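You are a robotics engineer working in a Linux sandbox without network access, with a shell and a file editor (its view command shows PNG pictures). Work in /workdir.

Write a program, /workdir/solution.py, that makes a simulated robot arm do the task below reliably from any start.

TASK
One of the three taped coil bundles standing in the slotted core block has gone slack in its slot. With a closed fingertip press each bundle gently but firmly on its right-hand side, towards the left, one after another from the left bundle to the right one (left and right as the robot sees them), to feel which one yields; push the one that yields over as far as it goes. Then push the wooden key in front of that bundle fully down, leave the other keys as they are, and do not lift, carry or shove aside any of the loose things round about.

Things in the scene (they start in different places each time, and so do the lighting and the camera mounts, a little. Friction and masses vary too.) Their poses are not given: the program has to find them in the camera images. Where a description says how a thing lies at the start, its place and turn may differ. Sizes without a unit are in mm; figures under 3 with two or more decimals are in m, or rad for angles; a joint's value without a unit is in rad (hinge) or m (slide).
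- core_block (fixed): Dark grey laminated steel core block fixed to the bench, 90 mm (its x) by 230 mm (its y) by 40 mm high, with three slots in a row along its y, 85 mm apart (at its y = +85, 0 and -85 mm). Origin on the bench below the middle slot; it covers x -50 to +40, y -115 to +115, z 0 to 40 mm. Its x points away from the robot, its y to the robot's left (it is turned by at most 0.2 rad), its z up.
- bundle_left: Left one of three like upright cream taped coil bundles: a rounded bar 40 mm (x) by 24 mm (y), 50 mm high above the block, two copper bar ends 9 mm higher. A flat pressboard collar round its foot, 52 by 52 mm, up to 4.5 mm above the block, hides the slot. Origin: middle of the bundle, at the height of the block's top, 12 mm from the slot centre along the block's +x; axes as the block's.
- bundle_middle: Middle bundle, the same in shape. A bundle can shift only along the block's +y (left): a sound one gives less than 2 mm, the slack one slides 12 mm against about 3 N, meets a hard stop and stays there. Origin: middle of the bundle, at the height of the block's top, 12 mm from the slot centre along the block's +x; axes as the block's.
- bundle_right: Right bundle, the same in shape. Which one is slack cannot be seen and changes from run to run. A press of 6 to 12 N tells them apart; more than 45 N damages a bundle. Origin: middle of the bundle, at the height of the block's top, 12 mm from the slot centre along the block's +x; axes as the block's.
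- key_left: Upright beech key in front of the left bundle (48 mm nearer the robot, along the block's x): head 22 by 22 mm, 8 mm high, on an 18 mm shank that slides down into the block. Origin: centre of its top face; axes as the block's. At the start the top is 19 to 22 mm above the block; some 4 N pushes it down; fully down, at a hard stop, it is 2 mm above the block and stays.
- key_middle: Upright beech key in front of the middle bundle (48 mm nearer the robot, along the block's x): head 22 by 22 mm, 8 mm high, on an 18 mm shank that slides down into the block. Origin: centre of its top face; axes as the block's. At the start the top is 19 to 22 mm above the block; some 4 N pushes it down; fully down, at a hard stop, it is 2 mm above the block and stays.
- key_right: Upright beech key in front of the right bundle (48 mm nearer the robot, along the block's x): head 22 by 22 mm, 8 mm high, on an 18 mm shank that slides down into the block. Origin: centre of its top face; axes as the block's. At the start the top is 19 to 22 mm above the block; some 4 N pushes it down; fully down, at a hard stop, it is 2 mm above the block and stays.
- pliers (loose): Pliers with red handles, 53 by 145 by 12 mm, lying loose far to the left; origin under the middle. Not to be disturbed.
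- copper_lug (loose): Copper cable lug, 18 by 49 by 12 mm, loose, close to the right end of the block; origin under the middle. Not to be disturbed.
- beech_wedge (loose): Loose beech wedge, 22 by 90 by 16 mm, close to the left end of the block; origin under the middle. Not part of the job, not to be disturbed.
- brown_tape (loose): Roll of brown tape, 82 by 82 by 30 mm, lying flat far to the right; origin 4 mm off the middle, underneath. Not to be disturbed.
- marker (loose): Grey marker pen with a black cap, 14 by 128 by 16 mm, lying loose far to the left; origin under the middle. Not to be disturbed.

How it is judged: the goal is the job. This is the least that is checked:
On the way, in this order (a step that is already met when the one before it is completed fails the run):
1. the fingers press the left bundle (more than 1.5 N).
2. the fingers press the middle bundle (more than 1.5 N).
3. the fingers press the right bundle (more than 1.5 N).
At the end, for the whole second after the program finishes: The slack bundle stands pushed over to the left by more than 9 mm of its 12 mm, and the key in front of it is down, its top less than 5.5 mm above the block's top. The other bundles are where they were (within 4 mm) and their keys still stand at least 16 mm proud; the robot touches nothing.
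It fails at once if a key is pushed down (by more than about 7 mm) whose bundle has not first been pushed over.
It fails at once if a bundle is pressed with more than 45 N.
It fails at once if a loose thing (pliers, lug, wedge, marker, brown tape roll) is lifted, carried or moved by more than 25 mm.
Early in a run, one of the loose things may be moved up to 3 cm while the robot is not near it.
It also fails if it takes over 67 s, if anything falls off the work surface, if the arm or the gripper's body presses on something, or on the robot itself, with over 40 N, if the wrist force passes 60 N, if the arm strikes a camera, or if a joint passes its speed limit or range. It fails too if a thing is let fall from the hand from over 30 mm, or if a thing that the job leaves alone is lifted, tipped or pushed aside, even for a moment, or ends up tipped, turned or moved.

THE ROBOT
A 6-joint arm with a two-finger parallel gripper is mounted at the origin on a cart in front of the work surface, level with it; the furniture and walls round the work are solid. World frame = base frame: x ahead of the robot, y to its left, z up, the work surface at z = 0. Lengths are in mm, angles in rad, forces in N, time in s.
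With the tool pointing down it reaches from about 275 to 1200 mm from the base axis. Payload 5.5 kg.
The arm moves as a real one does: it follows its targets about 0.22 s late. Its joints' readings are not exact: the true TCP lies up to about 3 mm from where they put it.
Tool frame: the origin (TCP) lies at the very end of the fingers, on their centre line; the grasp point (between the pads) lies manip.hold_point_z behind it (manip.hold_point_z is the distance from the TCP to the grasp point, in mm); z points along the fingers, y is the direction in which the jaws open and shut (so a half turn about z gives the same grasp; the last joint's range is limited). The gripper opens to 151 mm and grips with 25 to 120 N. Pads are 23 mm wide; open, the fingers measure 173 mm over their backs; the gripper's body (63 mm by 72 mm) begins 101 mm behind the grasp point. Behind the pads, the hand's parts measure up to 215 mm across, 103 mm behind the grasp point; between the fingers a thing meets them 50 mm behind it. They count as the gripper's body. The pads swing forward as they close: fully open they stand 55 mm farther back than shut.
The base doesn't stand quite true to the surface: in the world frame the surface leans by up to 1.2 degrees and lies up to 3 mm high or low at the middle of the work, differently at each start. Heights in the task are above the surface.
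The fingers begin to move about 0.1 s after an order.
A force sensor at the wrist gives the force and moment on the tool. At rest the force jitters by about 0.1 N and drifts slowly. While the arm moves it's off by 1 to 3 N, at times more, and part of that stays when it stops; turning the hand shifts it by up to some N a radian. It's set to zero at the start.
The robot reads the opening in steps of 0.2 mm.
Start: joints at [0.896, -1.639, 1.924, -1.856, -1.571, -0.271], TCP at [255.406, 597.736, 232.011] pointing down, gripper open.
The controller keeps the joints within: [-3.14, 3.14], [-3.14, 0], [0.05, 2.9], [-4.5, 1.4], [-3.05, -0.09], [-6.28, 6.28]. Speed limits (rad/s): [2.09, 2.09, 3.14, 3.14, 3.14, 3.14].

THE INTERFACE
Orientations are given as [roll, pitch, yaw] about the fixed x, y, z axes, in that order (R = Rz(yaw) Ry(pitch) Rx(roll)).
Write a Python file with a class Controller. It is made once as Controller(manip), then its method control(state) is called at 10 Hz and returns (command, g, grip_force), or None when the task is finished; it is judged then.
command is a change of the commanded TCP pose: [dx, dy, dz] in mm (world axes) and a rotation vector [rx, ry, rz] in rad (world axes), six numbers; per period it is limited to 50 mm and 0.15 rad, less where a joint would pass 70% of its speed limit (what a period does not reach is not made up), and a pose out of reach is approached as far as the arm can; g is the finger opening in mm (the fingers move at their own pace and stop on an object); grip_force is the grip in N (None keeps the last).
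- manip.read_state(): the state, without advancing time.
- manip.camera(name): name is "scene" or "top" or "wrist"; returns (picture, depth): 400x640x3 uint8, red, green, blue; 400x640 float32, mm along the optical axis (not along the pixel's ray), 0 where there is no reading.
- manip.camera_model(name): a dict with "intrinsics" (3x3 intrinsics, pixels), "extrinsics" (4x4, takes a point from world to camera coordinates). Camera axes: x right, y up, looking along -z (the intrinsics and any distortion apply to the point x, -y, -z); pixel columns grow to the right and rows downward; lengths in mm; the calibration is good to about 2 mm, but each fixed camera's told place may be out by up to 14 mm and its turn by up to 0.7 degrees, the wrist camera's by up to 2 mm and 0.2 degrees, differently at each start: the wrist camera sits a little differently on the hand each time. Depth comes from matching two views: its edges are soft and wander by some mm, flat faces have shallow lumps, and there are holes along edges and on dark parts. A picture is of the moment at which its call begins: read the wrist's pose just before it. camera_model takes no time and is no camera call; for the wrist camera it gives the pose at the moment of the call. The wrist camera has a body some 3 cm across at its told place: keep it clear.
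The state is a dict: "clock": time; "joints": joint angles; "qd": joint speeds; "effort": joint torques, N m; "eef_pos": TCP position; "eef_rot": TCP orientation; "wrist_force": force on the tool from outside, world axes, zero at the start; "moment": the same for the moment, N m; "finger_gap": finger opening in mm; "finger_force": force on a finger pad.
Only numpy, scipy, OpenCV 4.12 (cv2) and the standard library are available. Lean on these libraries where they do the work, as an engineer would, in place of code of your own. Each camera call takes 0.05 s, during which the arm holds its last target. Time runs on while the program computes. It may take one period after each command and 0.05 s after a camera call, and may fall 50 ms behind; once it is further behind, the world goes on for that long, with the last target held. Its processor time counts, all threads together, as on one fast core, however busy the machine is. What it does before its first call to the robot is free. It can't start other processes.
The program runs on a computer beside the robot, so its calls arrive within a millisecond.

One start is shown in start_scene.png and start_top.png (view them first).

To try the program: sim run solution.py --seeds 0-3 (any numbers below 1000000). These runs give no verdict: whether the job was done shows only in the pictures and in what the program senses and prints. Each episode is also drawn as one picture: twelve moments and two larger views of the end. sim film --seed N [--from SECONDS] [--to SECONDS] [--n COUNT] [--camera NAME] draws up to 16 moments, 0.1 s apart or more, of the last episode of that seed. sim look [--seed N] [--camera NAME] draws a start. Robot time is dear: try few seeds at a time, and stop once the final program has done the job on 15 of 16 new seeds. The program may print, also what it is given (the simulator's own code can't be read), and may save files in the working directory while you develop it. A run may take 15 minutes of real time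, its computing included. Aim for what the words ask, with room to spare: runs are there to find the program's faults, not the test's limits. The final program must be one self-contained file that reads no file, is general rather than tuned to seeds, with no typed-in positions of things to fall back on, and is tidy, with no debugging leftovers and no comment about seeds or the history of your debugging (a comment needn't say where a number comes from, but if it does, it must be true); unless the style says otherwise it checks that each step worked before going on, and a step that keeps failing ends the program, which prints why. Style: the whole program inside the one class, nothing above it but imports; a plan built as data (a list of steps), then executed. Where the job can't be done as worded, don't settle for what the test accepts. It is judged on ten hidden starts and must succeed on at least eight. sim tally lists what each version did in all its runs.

View /workdir/start_scene.png

View /workdir/start_top.png

```bash
cd /workdir; ls -la; sim --help; sim run --help; sim look --help; sim film --help; python3 -V; nproc
```

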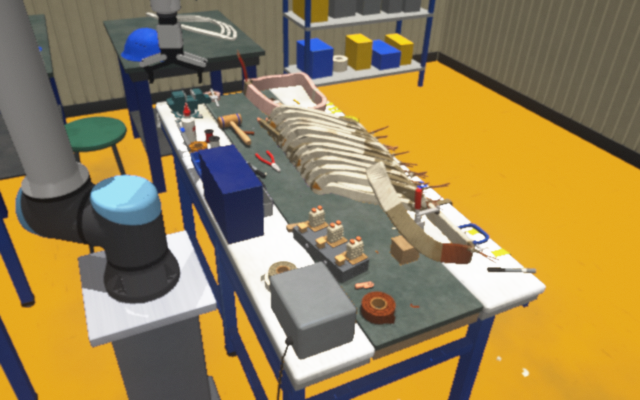

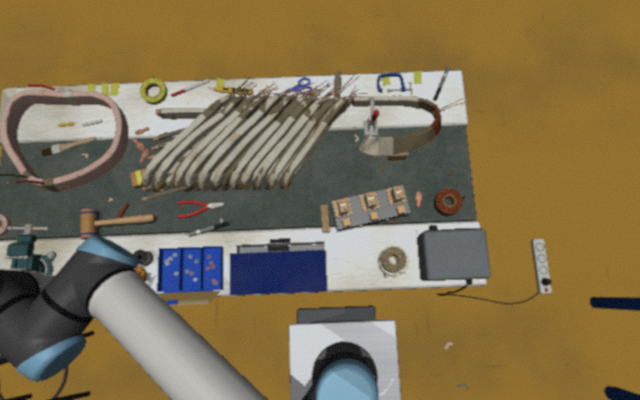

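```text
total 760
drwxr-xr-x  3 agent agent   4096 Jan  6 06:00 .
drwxr-xr-x 23 root  root    4096 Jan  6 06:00 ..
drwxr-xr-x  2 agent agent   4096 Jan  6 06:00 pics
-rw-r--r--  1 agent agent 348779 Jan  1  1970 start_scene.png
-rw-r--r--  1 agent agent 410839 Jan  1  1970 start_top.png
usage: sim [-h] {run,look,film,tally} ...

positional arguments:
  {run,look,film,tally}

options:
  -h, --help            show this help message and exit
usage: sim run [-h] [--seeds SEEDS] [--film] program

positional arguments:
  program

options:
  -h, --help     show this help message and exit
  --seeds SEEDS
  --film
usage: sim look [-h] [--seed SEED] [--camera CAMERA]

options:
  -h, --help       show this help message and exit
  --seed SEED
  --camera CAMERA
usage: sim film [-h] [--seed SEED] [--from START] [--to STOP] [--n N]
                [--camera CAMERA]

options:
  -h, --help       show this help message and exit
  --seed SEED
  --from START
  --to STOP
  --n N
  --camera CAMERA
Python 3.13.15
4
```

```bash
cd /workdir; mkdir -p d; cat > probe0.py <<'E'
import numpy as np, pickle, time
class Controller:
    def __init__(s, m):
        s.m=m
        print([a for a in dir(m) if not a.startswith('_')], m.hold_point_z)
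    def control(s, st):
        print(st)
        o={'st':st}
        for n in ('scene','top','wrist'):
            o[n]=(s.m.camera_model(n),)+tuple(s.m.camera(n))
            print(n,o[n][0])
        pickle.dump(o,open('d/start_%d.pkl'%(time.time()*1000%1e9),'wb'))
        return None
E
sim run probe0.py --seeds 0-3; ls d pics
```

```text
seed 0: ran (1.45 s)
  peaks (forces smoothed over 0.04 s; joint_speed as a share of its limit): {'wrist_N': 0.04, 'joint_speed': 0.0}
  printed:
    ['Unreachable', 'camera', 'camera_model', 'hold_point_z', 'read_state'] 18.0
    {'clock': 0.0, 'joints': array([ 0.89599292, -1.63870378,  1.92421371, -1.85629726, -1.57080089,
           -0.27101859]), 'qd': array([ 0.0001333 , -0.00026824, -0.00113913, -0.00072308, -0.00177078,
           -0.00012457]), 'effort': array([-1.52611704e-02, -4.06633163e+01, -4.70944565e+01, -4.51838080e+00,
           -3.65361641e-02,  2.95460349e-03]), 'eef_pos': array([255.4053439 , 597.72704121, 232.00375616]), 'eef_rot': array([3.14159067e+00, 9.89084927e-06, 1.16701151e+00]), 'wrist_force': array([0., 0., 0.]), 'moment': array([-6.73817462e-05, -9.48082696e-04,  5.73505083e-04]), 'finger_force': 0.0, 'finger_gap': 150.72}
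    scene {'intrinsics': array([[519.84041262,   0.        , 310.88495212],
           [  0.        , 519.84041262, 205.2306594 ],
           [  0.        ,   0.        ,   1.        ]]), 'extrinsics': array([[ 8.97223643e-01, -4.39951480e-01, -3.78474410e-02,
            -4.25160687e+02],
           [ 2.71946425e-01,  4.82997668e-01,  8.32321088e-01,
            -2.11456920e+02],
           [-3.47900669e-01, -7.57070636e-01,  5.53000160e-01,
            -1.37293561e+03],
           [ 0.00000000e+00,  0.00000000e+00,  0.00000000e+00,
             1.00000000e+00]])}
    top {'intrinsics': array([[438.14405752,   0.        , 322.10651393],
           [  0.        , 438.14405752, 196.54979131],
           [  0.        ,   0.        ,   1.        ]]), 'extrinsics': array([[-1.01086758e-02, -9.99892011e-01, -1.06668378e-02,
             6.03642653e+01],
           [ 9.78887034e-01, -1.20730718e-02,  2.04045132e-01,
            -5.22577305e+02],
           [-2.04151879e-01, -8.37900310e-03,  9.78903367e-01,
            -1.27925408e+03],
           [ 0.00000000e+00,  0.00000000e+00,  0.00000000e+00,
             1.00000000e+00]])}
    wrist {'intrinsics': array([[446.75307669,   0.        , 316.31780152],
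           [  0.        , 446.75307669, 203.36592163],
           [  0.        ,   0.        ,   1.        ]]), 'extrinsics': array([[ 9.19567694e-01, -3.92931603e-01, -1.06667341e-04,
            -2.25139887e+01],
           [ 3.72303333e-01,  8.71378623e-01, -3.19514512e-01,
            -5.51972928e+02],
           [ 1.25640297e-01,  2.93775510e-01,  9.47581377e-01,
            -6.66441453e+02],
           [ 0.00000000e+00,  0.00000000e+00,  0.00000000e+00,
             1.00000000e+00]])}
seed 1: ran (1.45 s)
  peaks (forces smoothed over 0.04 s; joint_speed as a share of its limit): {'wrist_N': 0.04, 'joint_speed': 0.0}
  printed:
    ['Unreachable', 'camera', 'camera_model', 'hold_point_z', 'read_state'] 18.0
    {'clock': 0.0, 'joints': array([ 0.8960016 , -1.6386958 ,  1.92420146, -1.85630594, -1.57079846,
           -0.2709957 ]), 'qd': array([-2.70530786e-04,  3.14123496e-04, -8.12018651e-04,  6.05211355e-05,
            1.03447447e-03,  9.45603531e-04]), 'effort': array([-8.86911313e-01, -3.90323891e+01, -4.73941844e+01, -4.57828138e+00,
           -4.42877648e-02,  6.72639442e-03]), 'eef_pos': array([255.40611287, 597.73825584, 232.00798294]), 'eef_rot': array([ 3.14158954e+00, -3.24655287e-06,  1.16699730e+00]), 'wrist_force': array([0., 0., 0.]), 'moment': array([0.01098882, 0.00732546, 0.00414071]), 'finger_force': 0.0, 'finger_gap': 150.72}
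    scene {'intrinsics': array([[519.84041262,   0.        , 310.88495212],
           [  0.        , 519.84041262, 205.2306594 ],
           [  0.        ,   0.        ,   1.        ]]), 'extrinsics': array([[ 9.01238793e-01, -4.32980802e-01, -1.72122896e-02,
            -4.53278981e+02],
           [ 2.58290367e-01,  5.04882904e-01,  8.23637869e-01,
            -2.16656826e+02],
           [-3.47929194e-01, -7.46740168e-01,  5.66854830e-01,
            -1.34639961e+03],
           [ 0.00000000e+00,  0.00000000e+00,  0.00000000e+00,
             1.00000000e+00]])}
    top {'intrinsics': array([[438.14405752,   0.        , 322.10651393],
           [  0.        , 438.14405752, 196.54979131],
           [  0.        ,   0.        ,   1.        ]]), 'extrinsics': array([[-1.87357540e-02, -9.99824337e-01, -5.16589384e-04,
             5.78783271e+01],
           [ 9.86137359e-01, -1.85644681e-02,  1.64889266e-01,
            -4.80691289e+02],
           [-1.64869891e-01,  2.57989664e-03,  9.86311950e-01,
            -1.28822936e+03],
           [ 0.00000000e+00,  0.00000000e+00,  0.00000000e+00,
             1.00000000e+00]])}
    wrist {'intrinsics': array([[446.75307669,   0.        , 316.31780152],
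           [  0.        , 446.75307669, 203.36592163],
           [  0.        ,   0.        ,   1.        ]]), 'extrinsics': array([[ 9.19567593e-01, -3.92931839e-01, -1.06532584e-04,
            -2.25137696e+01],
           [ 3.72303596e-01,  8.71378509e-01, -3.19514516e-01,
            -5.51973013e+02],
           [ 1.25640257e-01,  2.93775532e-01,  9.47581375e-01,
            -6.66441271e+02],
           [ 0.00000000e+00,  0.00000000e+00,  0.00000000e+00,
             1.00000000e+00]])}
seed 2: ran (1.45 s)
  peaks (forces smoothed over 0.04 s; joint_speed as a share of its limit): {'wrist_N': 0.05, 'joint_speed': 0.0}
  printed:
    ['Unreachable', 'camera', 'camera_model', 'hold_point_z', 'read_state'] 18.0
    {'clock': 0.0, 'joints': array([ 0.89601317, -1.63869558,  1.92420699, -1.85629808, -1.57080796,
           -0.27098847]), 'qd': array([-0.00018446, -0.00045203,  0.00121588, -0.00016509,  0.00135641,
           -0.00092021]), 'effort': array([ 1.93473731e-01, -4.10571589e+01, -4.70222229e+01, -4.50400879e+00,
           -3.16650311e-02, -5.11902923e-03]), 'eef_pos': array([255.398267  , 597.73396642, 232.00320168]), 'eef_rot': array([3.14158403e+00, 1.24280547e-05, 1.16700164e+00]), 'wrist_force': array([0., 0., 0.]), 'moment': array([-0.00016869,  0.00159644,  0.00120386]), 'finger_force': 0.0, 'finger_gap': 150.72}
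    scene {'intrinsics': array([[519.84041262,   0.        , 310.88495212],
           [  0.        , 519.84041262, 205.2306594 ],
           [  0.        ,   0.        ,   1.        ]]), 'extrinsics': array([[ 9.04680904e-01, -4.26087768e-01, -1.29463258e-03,
            -4.31560055e+02],
           [ 2.36115199e-01,  4.98792225e-01,  8.33940003e-01,
            -1.89295339e+02],
           [-3.54685882e-01, -7.54755278e-01,  5.51853599e-01,
            -1.36625442e+03],
           [ 0.00000000e+00,  0.00000000e+00,  0.00000000e+00,
             1.00000000e+00]])}
    top {'intrinsics': array([[438.14405752,   0.        , 322.10651393],
           [  0.        , 438.14405752, 196.54979131],
           [  0.        ,   0.        ,   1.        ]]), 'extrinsics': array([[-2.56482016e-02, -9.99387148e-01, -2.38221998e-02,
             5.90310040e+01],
           [ 9.78030614e-01, -3.00173759e-02,  2.06288813e-01,
            -5.08264840e+02],
           [-2.06877468e-01, -1.80079036e-02,  9.78201119e-01,
            -1.30410036e+03],
           [ 0.00000000e+00,  0.00000000e+00,  0.00000000e+00,
             1.00000000e+00]])}
    wrist {'intrinsics': array([[446.75307669,   0.        , 316.31780152],
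           [  0.        , 446.75307669, 203.36592163],
           [  0.        ,   0.        ,   1.        ]]), 'extrinsics': array([[ 9.19567610e-01, -3.92931800e-01, -1.06529240e-04,
            -2.25137130e+01],
           [ 3.72303552e-01,  8.71378508e-01, -3.19514570e-01,
            -5.51973317e+02],
           [ 1.25640262e-01,  2.93775588e-01,  9.47581357e-01,
            -6.66440976e+02],
           [ 0.00000000e+00,  0.00000000e+00,  0.00000000e+00,
             1.00000000e+00]])}
seed 3: ran (1.45 s)
  peaks (forces smoothed over 0.04 s; joint_speed as a share of its limit): {'wrist_N': 0.04, 'joint_speed': 0.0}
  printed:
    ['Unreachable', 'camera', 'camera_model', 'hold_point_z', 'read_state'] 18.0
    {'clock': 0.0, 'joints': array([ 0.89600466, -1.63869709,  1.92419836, -1.85629922, -1.57078682,
           -0.27100052]), 'qd': array([-1.44483999e-04,  5.85419636e-04, -7.89513502e-05,  7.35015358e-04,
            1.77058908e-04, -5.79339555e-04]), 'effort': array([ 1.03238267e+00, -4.13859776e+01, -4.69587573e+01, -4.48373452e+00,
            2.76637108e-02, -9.30600295e-04]), 'eef_pos': array([255.40001594, 597.74114587, 232.01004807]), 'eef_rot': array([-3.14158393e+00, -4.10038445e-06,  1.16700517e+00]), 'wrist_force': array([0., 0., 0.]), 'moment': array([-0.00865089,  0.00135497,  0.00659479]), 'finger_force': 0.0, 'finger_gap': 150.72}
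    scene {'intrinsics': array([[519.84041262,   0.        , 310.88495212],
           [  0.        , 519.84041262, 205.2306594 ],
           [  0.        ,   0.        ,   1.        ]]), 'extrinsics': array([[ 9.14140831e-01, -4.03406280e-01,  4.01237472e-02,
            -4.32418284e+02],
           [ 1.93208675e-01,  5.20543172e-01,  8.31688171e-01,
            -1.78299554e+02],
           [-3.56394374e-01, -7.52527859e-01,  5.53791361e-01,
            -1.35289500e+03],
           [ 0.00000000e+00,  0.00000000e+00,  0.00000000e+00,
             1.00000000e+00]])}
    top {'intrinsics': array([[438.14405752,   0.        , 322.10651393],
           [  0.        , 438.14405752, 196.54979131],
           [  0.        ,   0.        ,   1.        ]]), 'extrinsics': array([[-1.18992324e-02, -9.99907132e-01, -6.64343224e-03,
             4.33270688e+01],
           [ 9.78203848e-01, -1.30178583e-02,  2.07238428e-01,
            -4.99252218e+02],
           [-2.07305666e-01, -4.03265276e-03,  9.78267907e-01,
            -1.29343881e+03],
           [ 0.00000000e+00,  0.00000000e+00,  0.00000000e+00,
             1.00000000e+00]])}
    wrist {'intrinsics': array([[446.75307669,   0.        , 316.31780152],
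           [  0.        , 446.75307669, 203.36592163],
           [  0.        ,   0.        ,   1.        ]]), 'extrinsics': array([[ 9.19567628e-01, -3.92931757e-01, -1.06553174e-04,
            -2.25138290e+01],
           [ 3.72303517e-01,  8.71378559e-01, -3.19514472e-01,
            -5.51973138e+02],
           [ 1.25640231e-01,  2.93775495e-01,  9.47581390e-01,
            -6.66441406e+02],
           [ 0.00000000e+00,  0.00000000e+00,  0.00000000e+00,
             1.00000000e+00]])}
4 run
d:
start_215244826.pkl
start_215245050.pkl
start_215245129.pkl
start_215245247.pkl

pics:
```

```bash
cd /workdir; cat > v0.py <<'E'
import numpy as np,pickle,glob,cv2
from scipy.spatial.transform import Rotation as R
def cloud(m,d):
    K=m['intrinsics'];E=np.linalg.inv(m['extrinsics'])
    v,u=np.mgrid[:400,:640]
    P=np.stack([(u-K[0,2])/K[0,0]*d,-(v-K[1,2])/K[1,1]*d,-d],-1)
    return P@E[:3,:3].T+E[:3,3]
if __name__=='__main__':
  rows=[]
  for f in sorted(glob.glob('d/start*')):
    o=pickle.load(open(f,'rb'))
    m,im,d=o['top'];P=cloud(m,d)
    h=cv2.applyColorMap(np.clip((P[...,2]+20)/220*255,0,255).astype('u1'),cv2.COLORMAP_TURBO);h[d==0]=0
    rows.append(cv2.resize(np.hstack([im[90:310,200:520,::-1],h[90:310,200:520]]),None,fx=2,fy=2,interpolation=cv2.INTER_CUBIC))
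  cv2.imwrite('a.png',np.vstack(rows))
  st=o['st'];T=np.eye(4);T[:3,:3]=R.from_euler('xyz',st['eef_rot']).as_matrix();T[:3,3]=st['eef_pos']
  print(np.round(np.linalg.inv(T)@np.linalg.inv(o['wrist'][0]['extrinsics']),3))
  cv2.imwrite('b.png',o['wrist'][1][...,::-1])
  print(P[208,370],P[260,280],P[255,450],P[230,280])
E
python3 v0.py
```

View /workdir/a.png

View /workdir/b.png

```text
[[  -0.       0.948    0.32    85.959]
 [   1.      -0.       0.      22.572]
 [   0.       0.32    -0.948 -223.133]
 [   0.       0.       0.       1.   ]]
[ 451.01354453 -100.76275421  -11.18883062] [290.51377745 164.30374742 173.38470264] [ 297.02576272 -307.38808962  107.55703363] [377.26145301 171.24325452  97.93247211]
```

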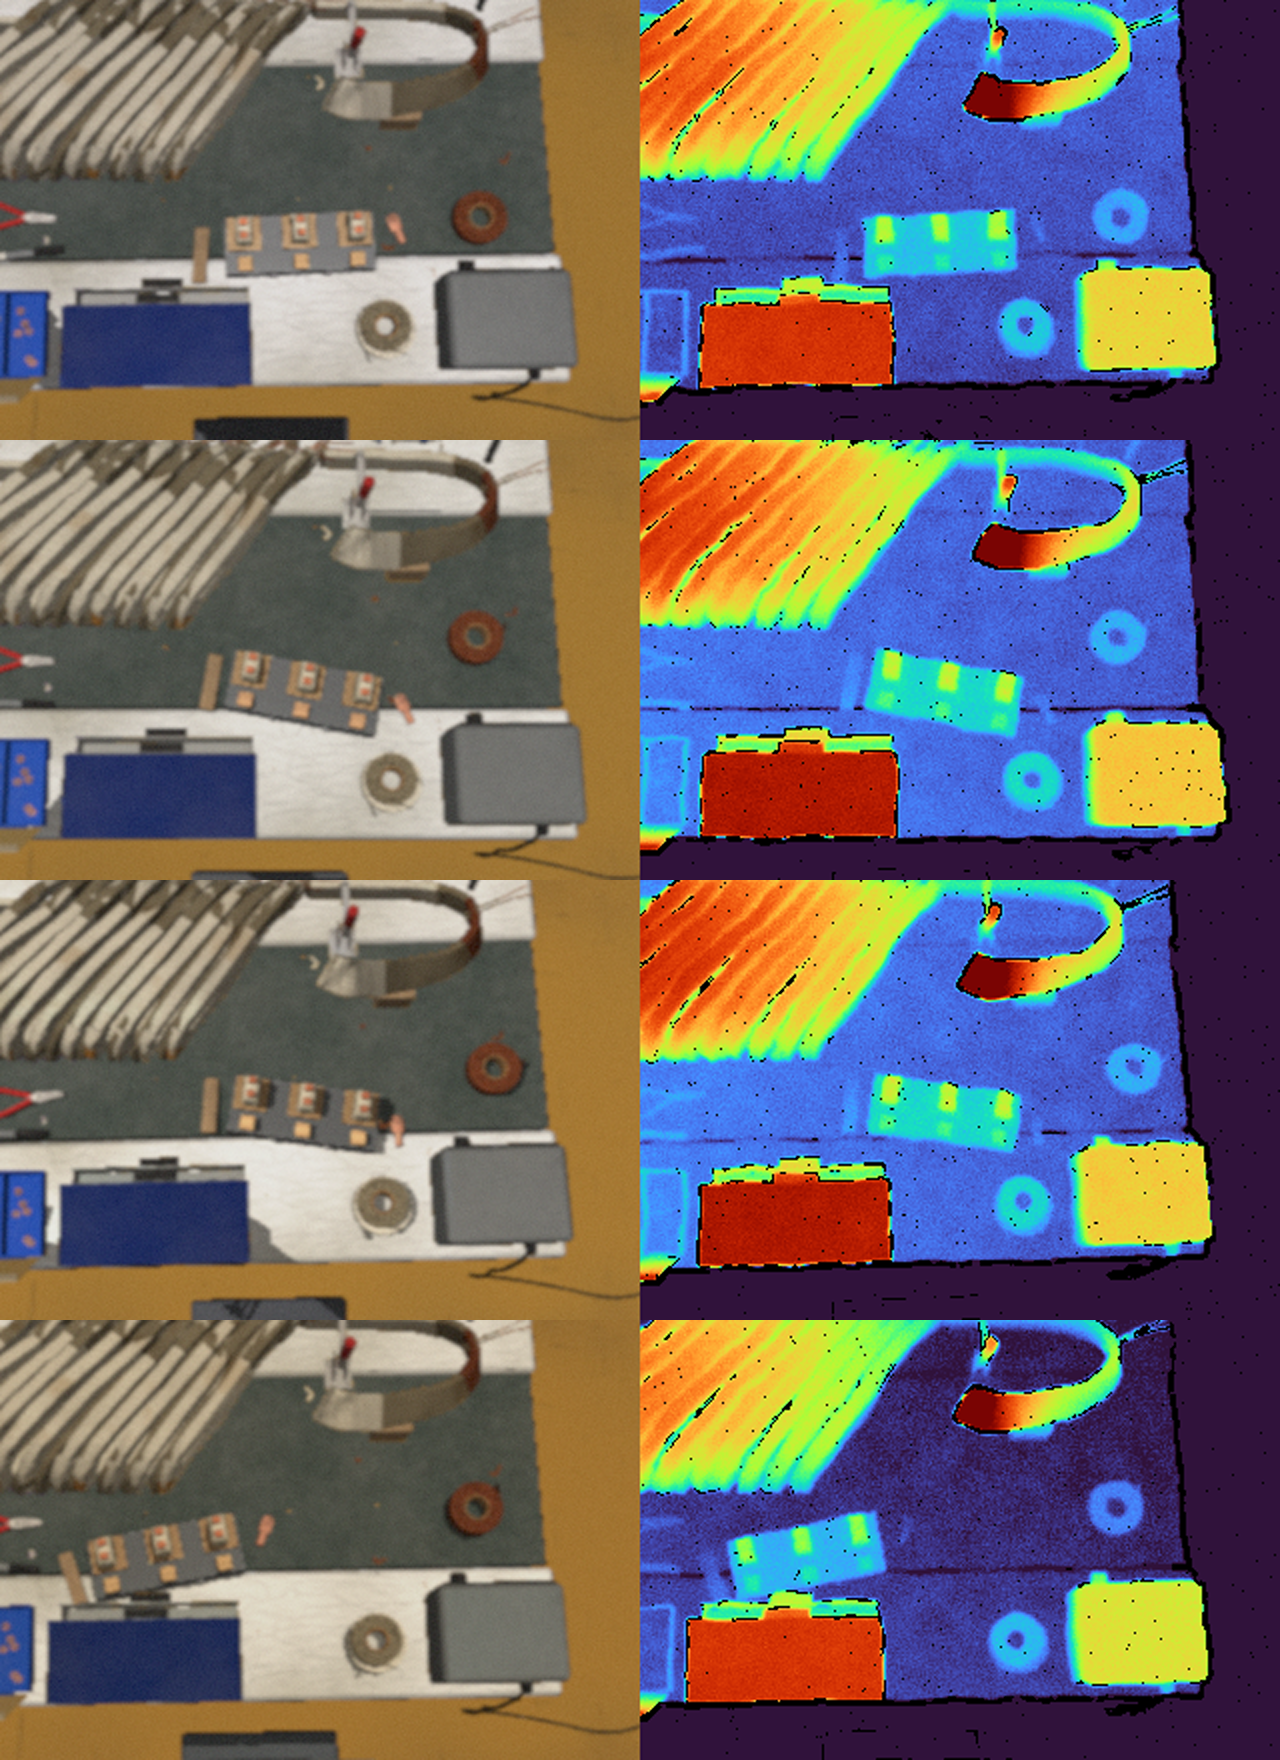

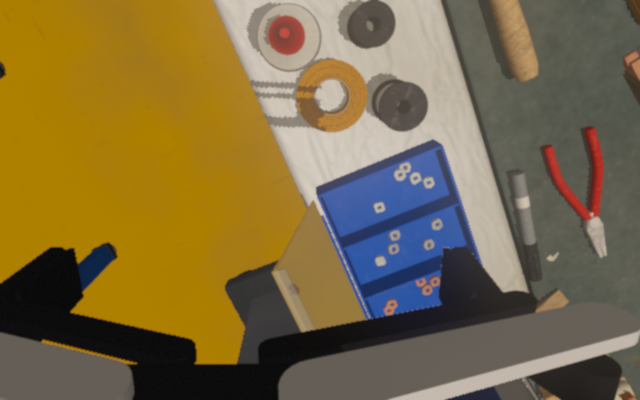

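```bash
cd /workdir; cat > probe1.py <<'E'
import numpy as np, pickle, time, cv2
from scipy.spatial.transform import Rotation as R
class Controller:
    def __init__(s, m):
        s.m=m; s.g=None; s.o={}
    def cloud(s,n):
        m=s.m.camera_model(n); im,d=s.m.camera(n)
        K=m['intrinsics'];E=np.linalg.inv(m['extrinsics'])
        v,u=np.nonzero(d>0); d=d[v,u]
        return np.stack([(u-K[0,2])/K[0,0]*d,-(v-K[1,2])/K[1,1]*d,-d],-1)@E[:3,:3].T+E[:3,3]
    def find(s,P):
        c=4.;x0,y0=200,-600
        P=P[(P[:,0]>x0)&(P[:,0]<900)&(abs(P[:,1])<600)&(P[:,2]>-50)]
        Q=P[P[:,2]<50]; A=np.c_[Q[:,:2],np.ones(len(Q))]; co=np.array([0,0,np.median(Q[:,2])])
        for t in (20,10,6,4):
            k=abs(A@co-Q[:,2])<t; co=np.linalg.lstsq(A[k],Q[k,2],rcond=None)[0]
        h=np.clip(P[:,2]-P[:,:2]@co[:2]-co[2],0,110)
        H=np.zeros((175,300),'f4'); np.maximum.at(H,(((P[:,0]-x0)/c).astype(int),((P[:,1]-y0)/c).astype(int)),h)
        H=cv2.morphologyEx(H,cv2.MORPH_CLOSE,np.ones((2,2)))
        gx,gy=np.mgrid[-22:23,-36:37]*c
        best=[]
        for a in np.arange(-.28,.29,.04):
            x=gx*np.cos(a)+gy*np.sin(a);y=-gx*np.sin(a)+gy*np.cos(a)
            T=40.*((abs(x+5)<45)&(abs(y)<115))
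            for k in (85,0,-85):
                T[(abs(x-12)<20)&(abs(y-k)<12)]=92; T[(abs(x+36)<11)&(abs(y-k)<11)]=60
            M=((x>-54)&(x<60)&(abs(y)<128)).astype('f4')
            r=cv2.matchTemplate(H,T.astype('f4'),cv2.TM_SQDIFF,mask=M)/M.sum()
            i,j=np.unravel_index(r.argmin(),r.shape); best.append((r[i,j]**.5,x0+(i+22.5)*c,y0+(j+36.5)*c,a))
        print(min(best),co); return min(best)[1:]
    def move(s,p,yaw,v=350):
        p=np.array(p,float);p0=s.p.copy();y0=s.yaw
        n=int(np.ceil(10*max(1.5*np.linalg.norm(p-p0)/v,1.5*abs(yaw-y0)/1.0,.3)))
        for i in range(1,n+1):
            t=i/n;t=t*t*(3-2*t);q=p0+(p-p0)*t;y=y0+(yaw-y0)*t
            c=np.r_[q-s.p,0,0,y-s.yaw];s.p=q;s.yaw=y
            yield c
        for i in range(6): yield np.zeros(6)
        print(round(s.st['clock'],2),np.round(s.st['eef_pos']-p,2),np.round(s.st['eef_rot'],3),np.round(s.st['wrist_force'],2),s.st['finger_gap'],s.st['finger_force'])
    def snap(s,k,cams=('wrist',)):
        for n in cams: s.o[k+n]=(s.m.camera_model(n),)+tuple(s.m.camera(n))+(s.m.read_state(),)
    def run(s):
        s.p=s.st['eef_pos'].copy();s.yaw=s.st['eef_rot'][2]
        s.snap('s',('top',))
        x,y,a=s.find(s.cloud('top')); s.o['b']=(x,y,a)
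        ex=np.array([np.cos(a),np.sin(a),0]);ey=np.array([-ex[1],ex[0],0]);b=np.array([x,y,0])
        yield from s.move(s.p+[40,-40,60],s.yaw)
        yield from s.move(b-60*ex+[0,0,280],a)
        s.snap('a',('wrist','scene','top'))
        yield from s.move(b-30*ex+[0,0,190],a)
        s.snap('b')
        yield from s.move(b+0*ex+[0,0,130],a)
        s.snap('c',('wrist','scene'))
        pickle.dump(s.o,open('d/look_%d.pkl'%x,'wb'))
    def control(s, st):
        s.st=st
        if s.g is None: s.g=s.run()
        c=next(s.g,None)
        return None if c is None else (c,0,40)
E
sim run probe1.py --seeds 2-3; ls d pics
```

```text
seed 2: ran (8.11 s, 0.11 s of it while the program computed)
  peaks (forces smoothed over 0.04 s; joint_speed as a share of its limit): {'wrist_N': 2.11, 'joint_speed': 0.4}
  printed:
    (np.float32(13.244755), np.float64(486.0), np.float64(-46.0), np.float64(-0.16)) [3.98655086e-03 1.93783895e-02 6.43096867e+00]
    1.21 [-0.11  0.18 -0.21] [ 3.142 -0.     1.167] [-0.26 -0.19  0.17] 8.448 0.0
    4.51 [-0.01  0.1   0.01] [-3.142  0.    -0.16 ] [-0.04  0.09  0.23] -0.0 0.0
    5.76 [-0.09  0.03  0.25] [-3.142  0.    -0.16 ] [-0.11 -0.21  0.22] 0.0 0.0
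    6.71 [-0.17  0.04  0.29] [-3.142  0.    -0.16 ] [-0.01 -0.17 -0.14] -0.0 0.0
seed 3: ran (8.24 s, 0.24 s of it while the program computed)
  peaks (forces smoothed over 0.04 s; joint_speed as a share of its limit): {'wrist_N': 2.08, 'joint_speed': 0.42}
  printed:
    (np.float32(13.123006), np.float64(466.0), np.float64(-42.0), np.float64(0.040000000000000036)) [ 1.53105323e-02 -6.22553005e-04 -7.80208502e+00]
    1.34 [-0.11  0.17 -0.21] [ 3.142 -0.     1.167] [ 0.05 -0.01 -0.07] 8.448 0.0
    4.64 [-0.01  0.1  -0.01] [-3.142  0.     0.04 ] [-0.26 -0.1  -0.08] 0.0 0.0
    5.89 [-0.09 -0.01  0.26] [-3.142  0.     0.04 ] [-0.02 -0.04 -0.19] 0.0 0.0
    6.84 [-0.16 -0.01  0.3 ] [-3.142  0.     0.04 ] [-0.15 -0.2  -0.27] 0.0 0.0
seed 2 drawn, picture: /workdir/pics/film_6_2.png
seed 3 drawn, picture: /workdir/pics/film_6_3.png
2 run
d:
look_466.pkl
look_486.pkl
start_215244826.pkl
start_215245050.pkl
start_215245129.pkl
start_215245247.pkl

pics:
film_6_2.png
film_6_3.png
```

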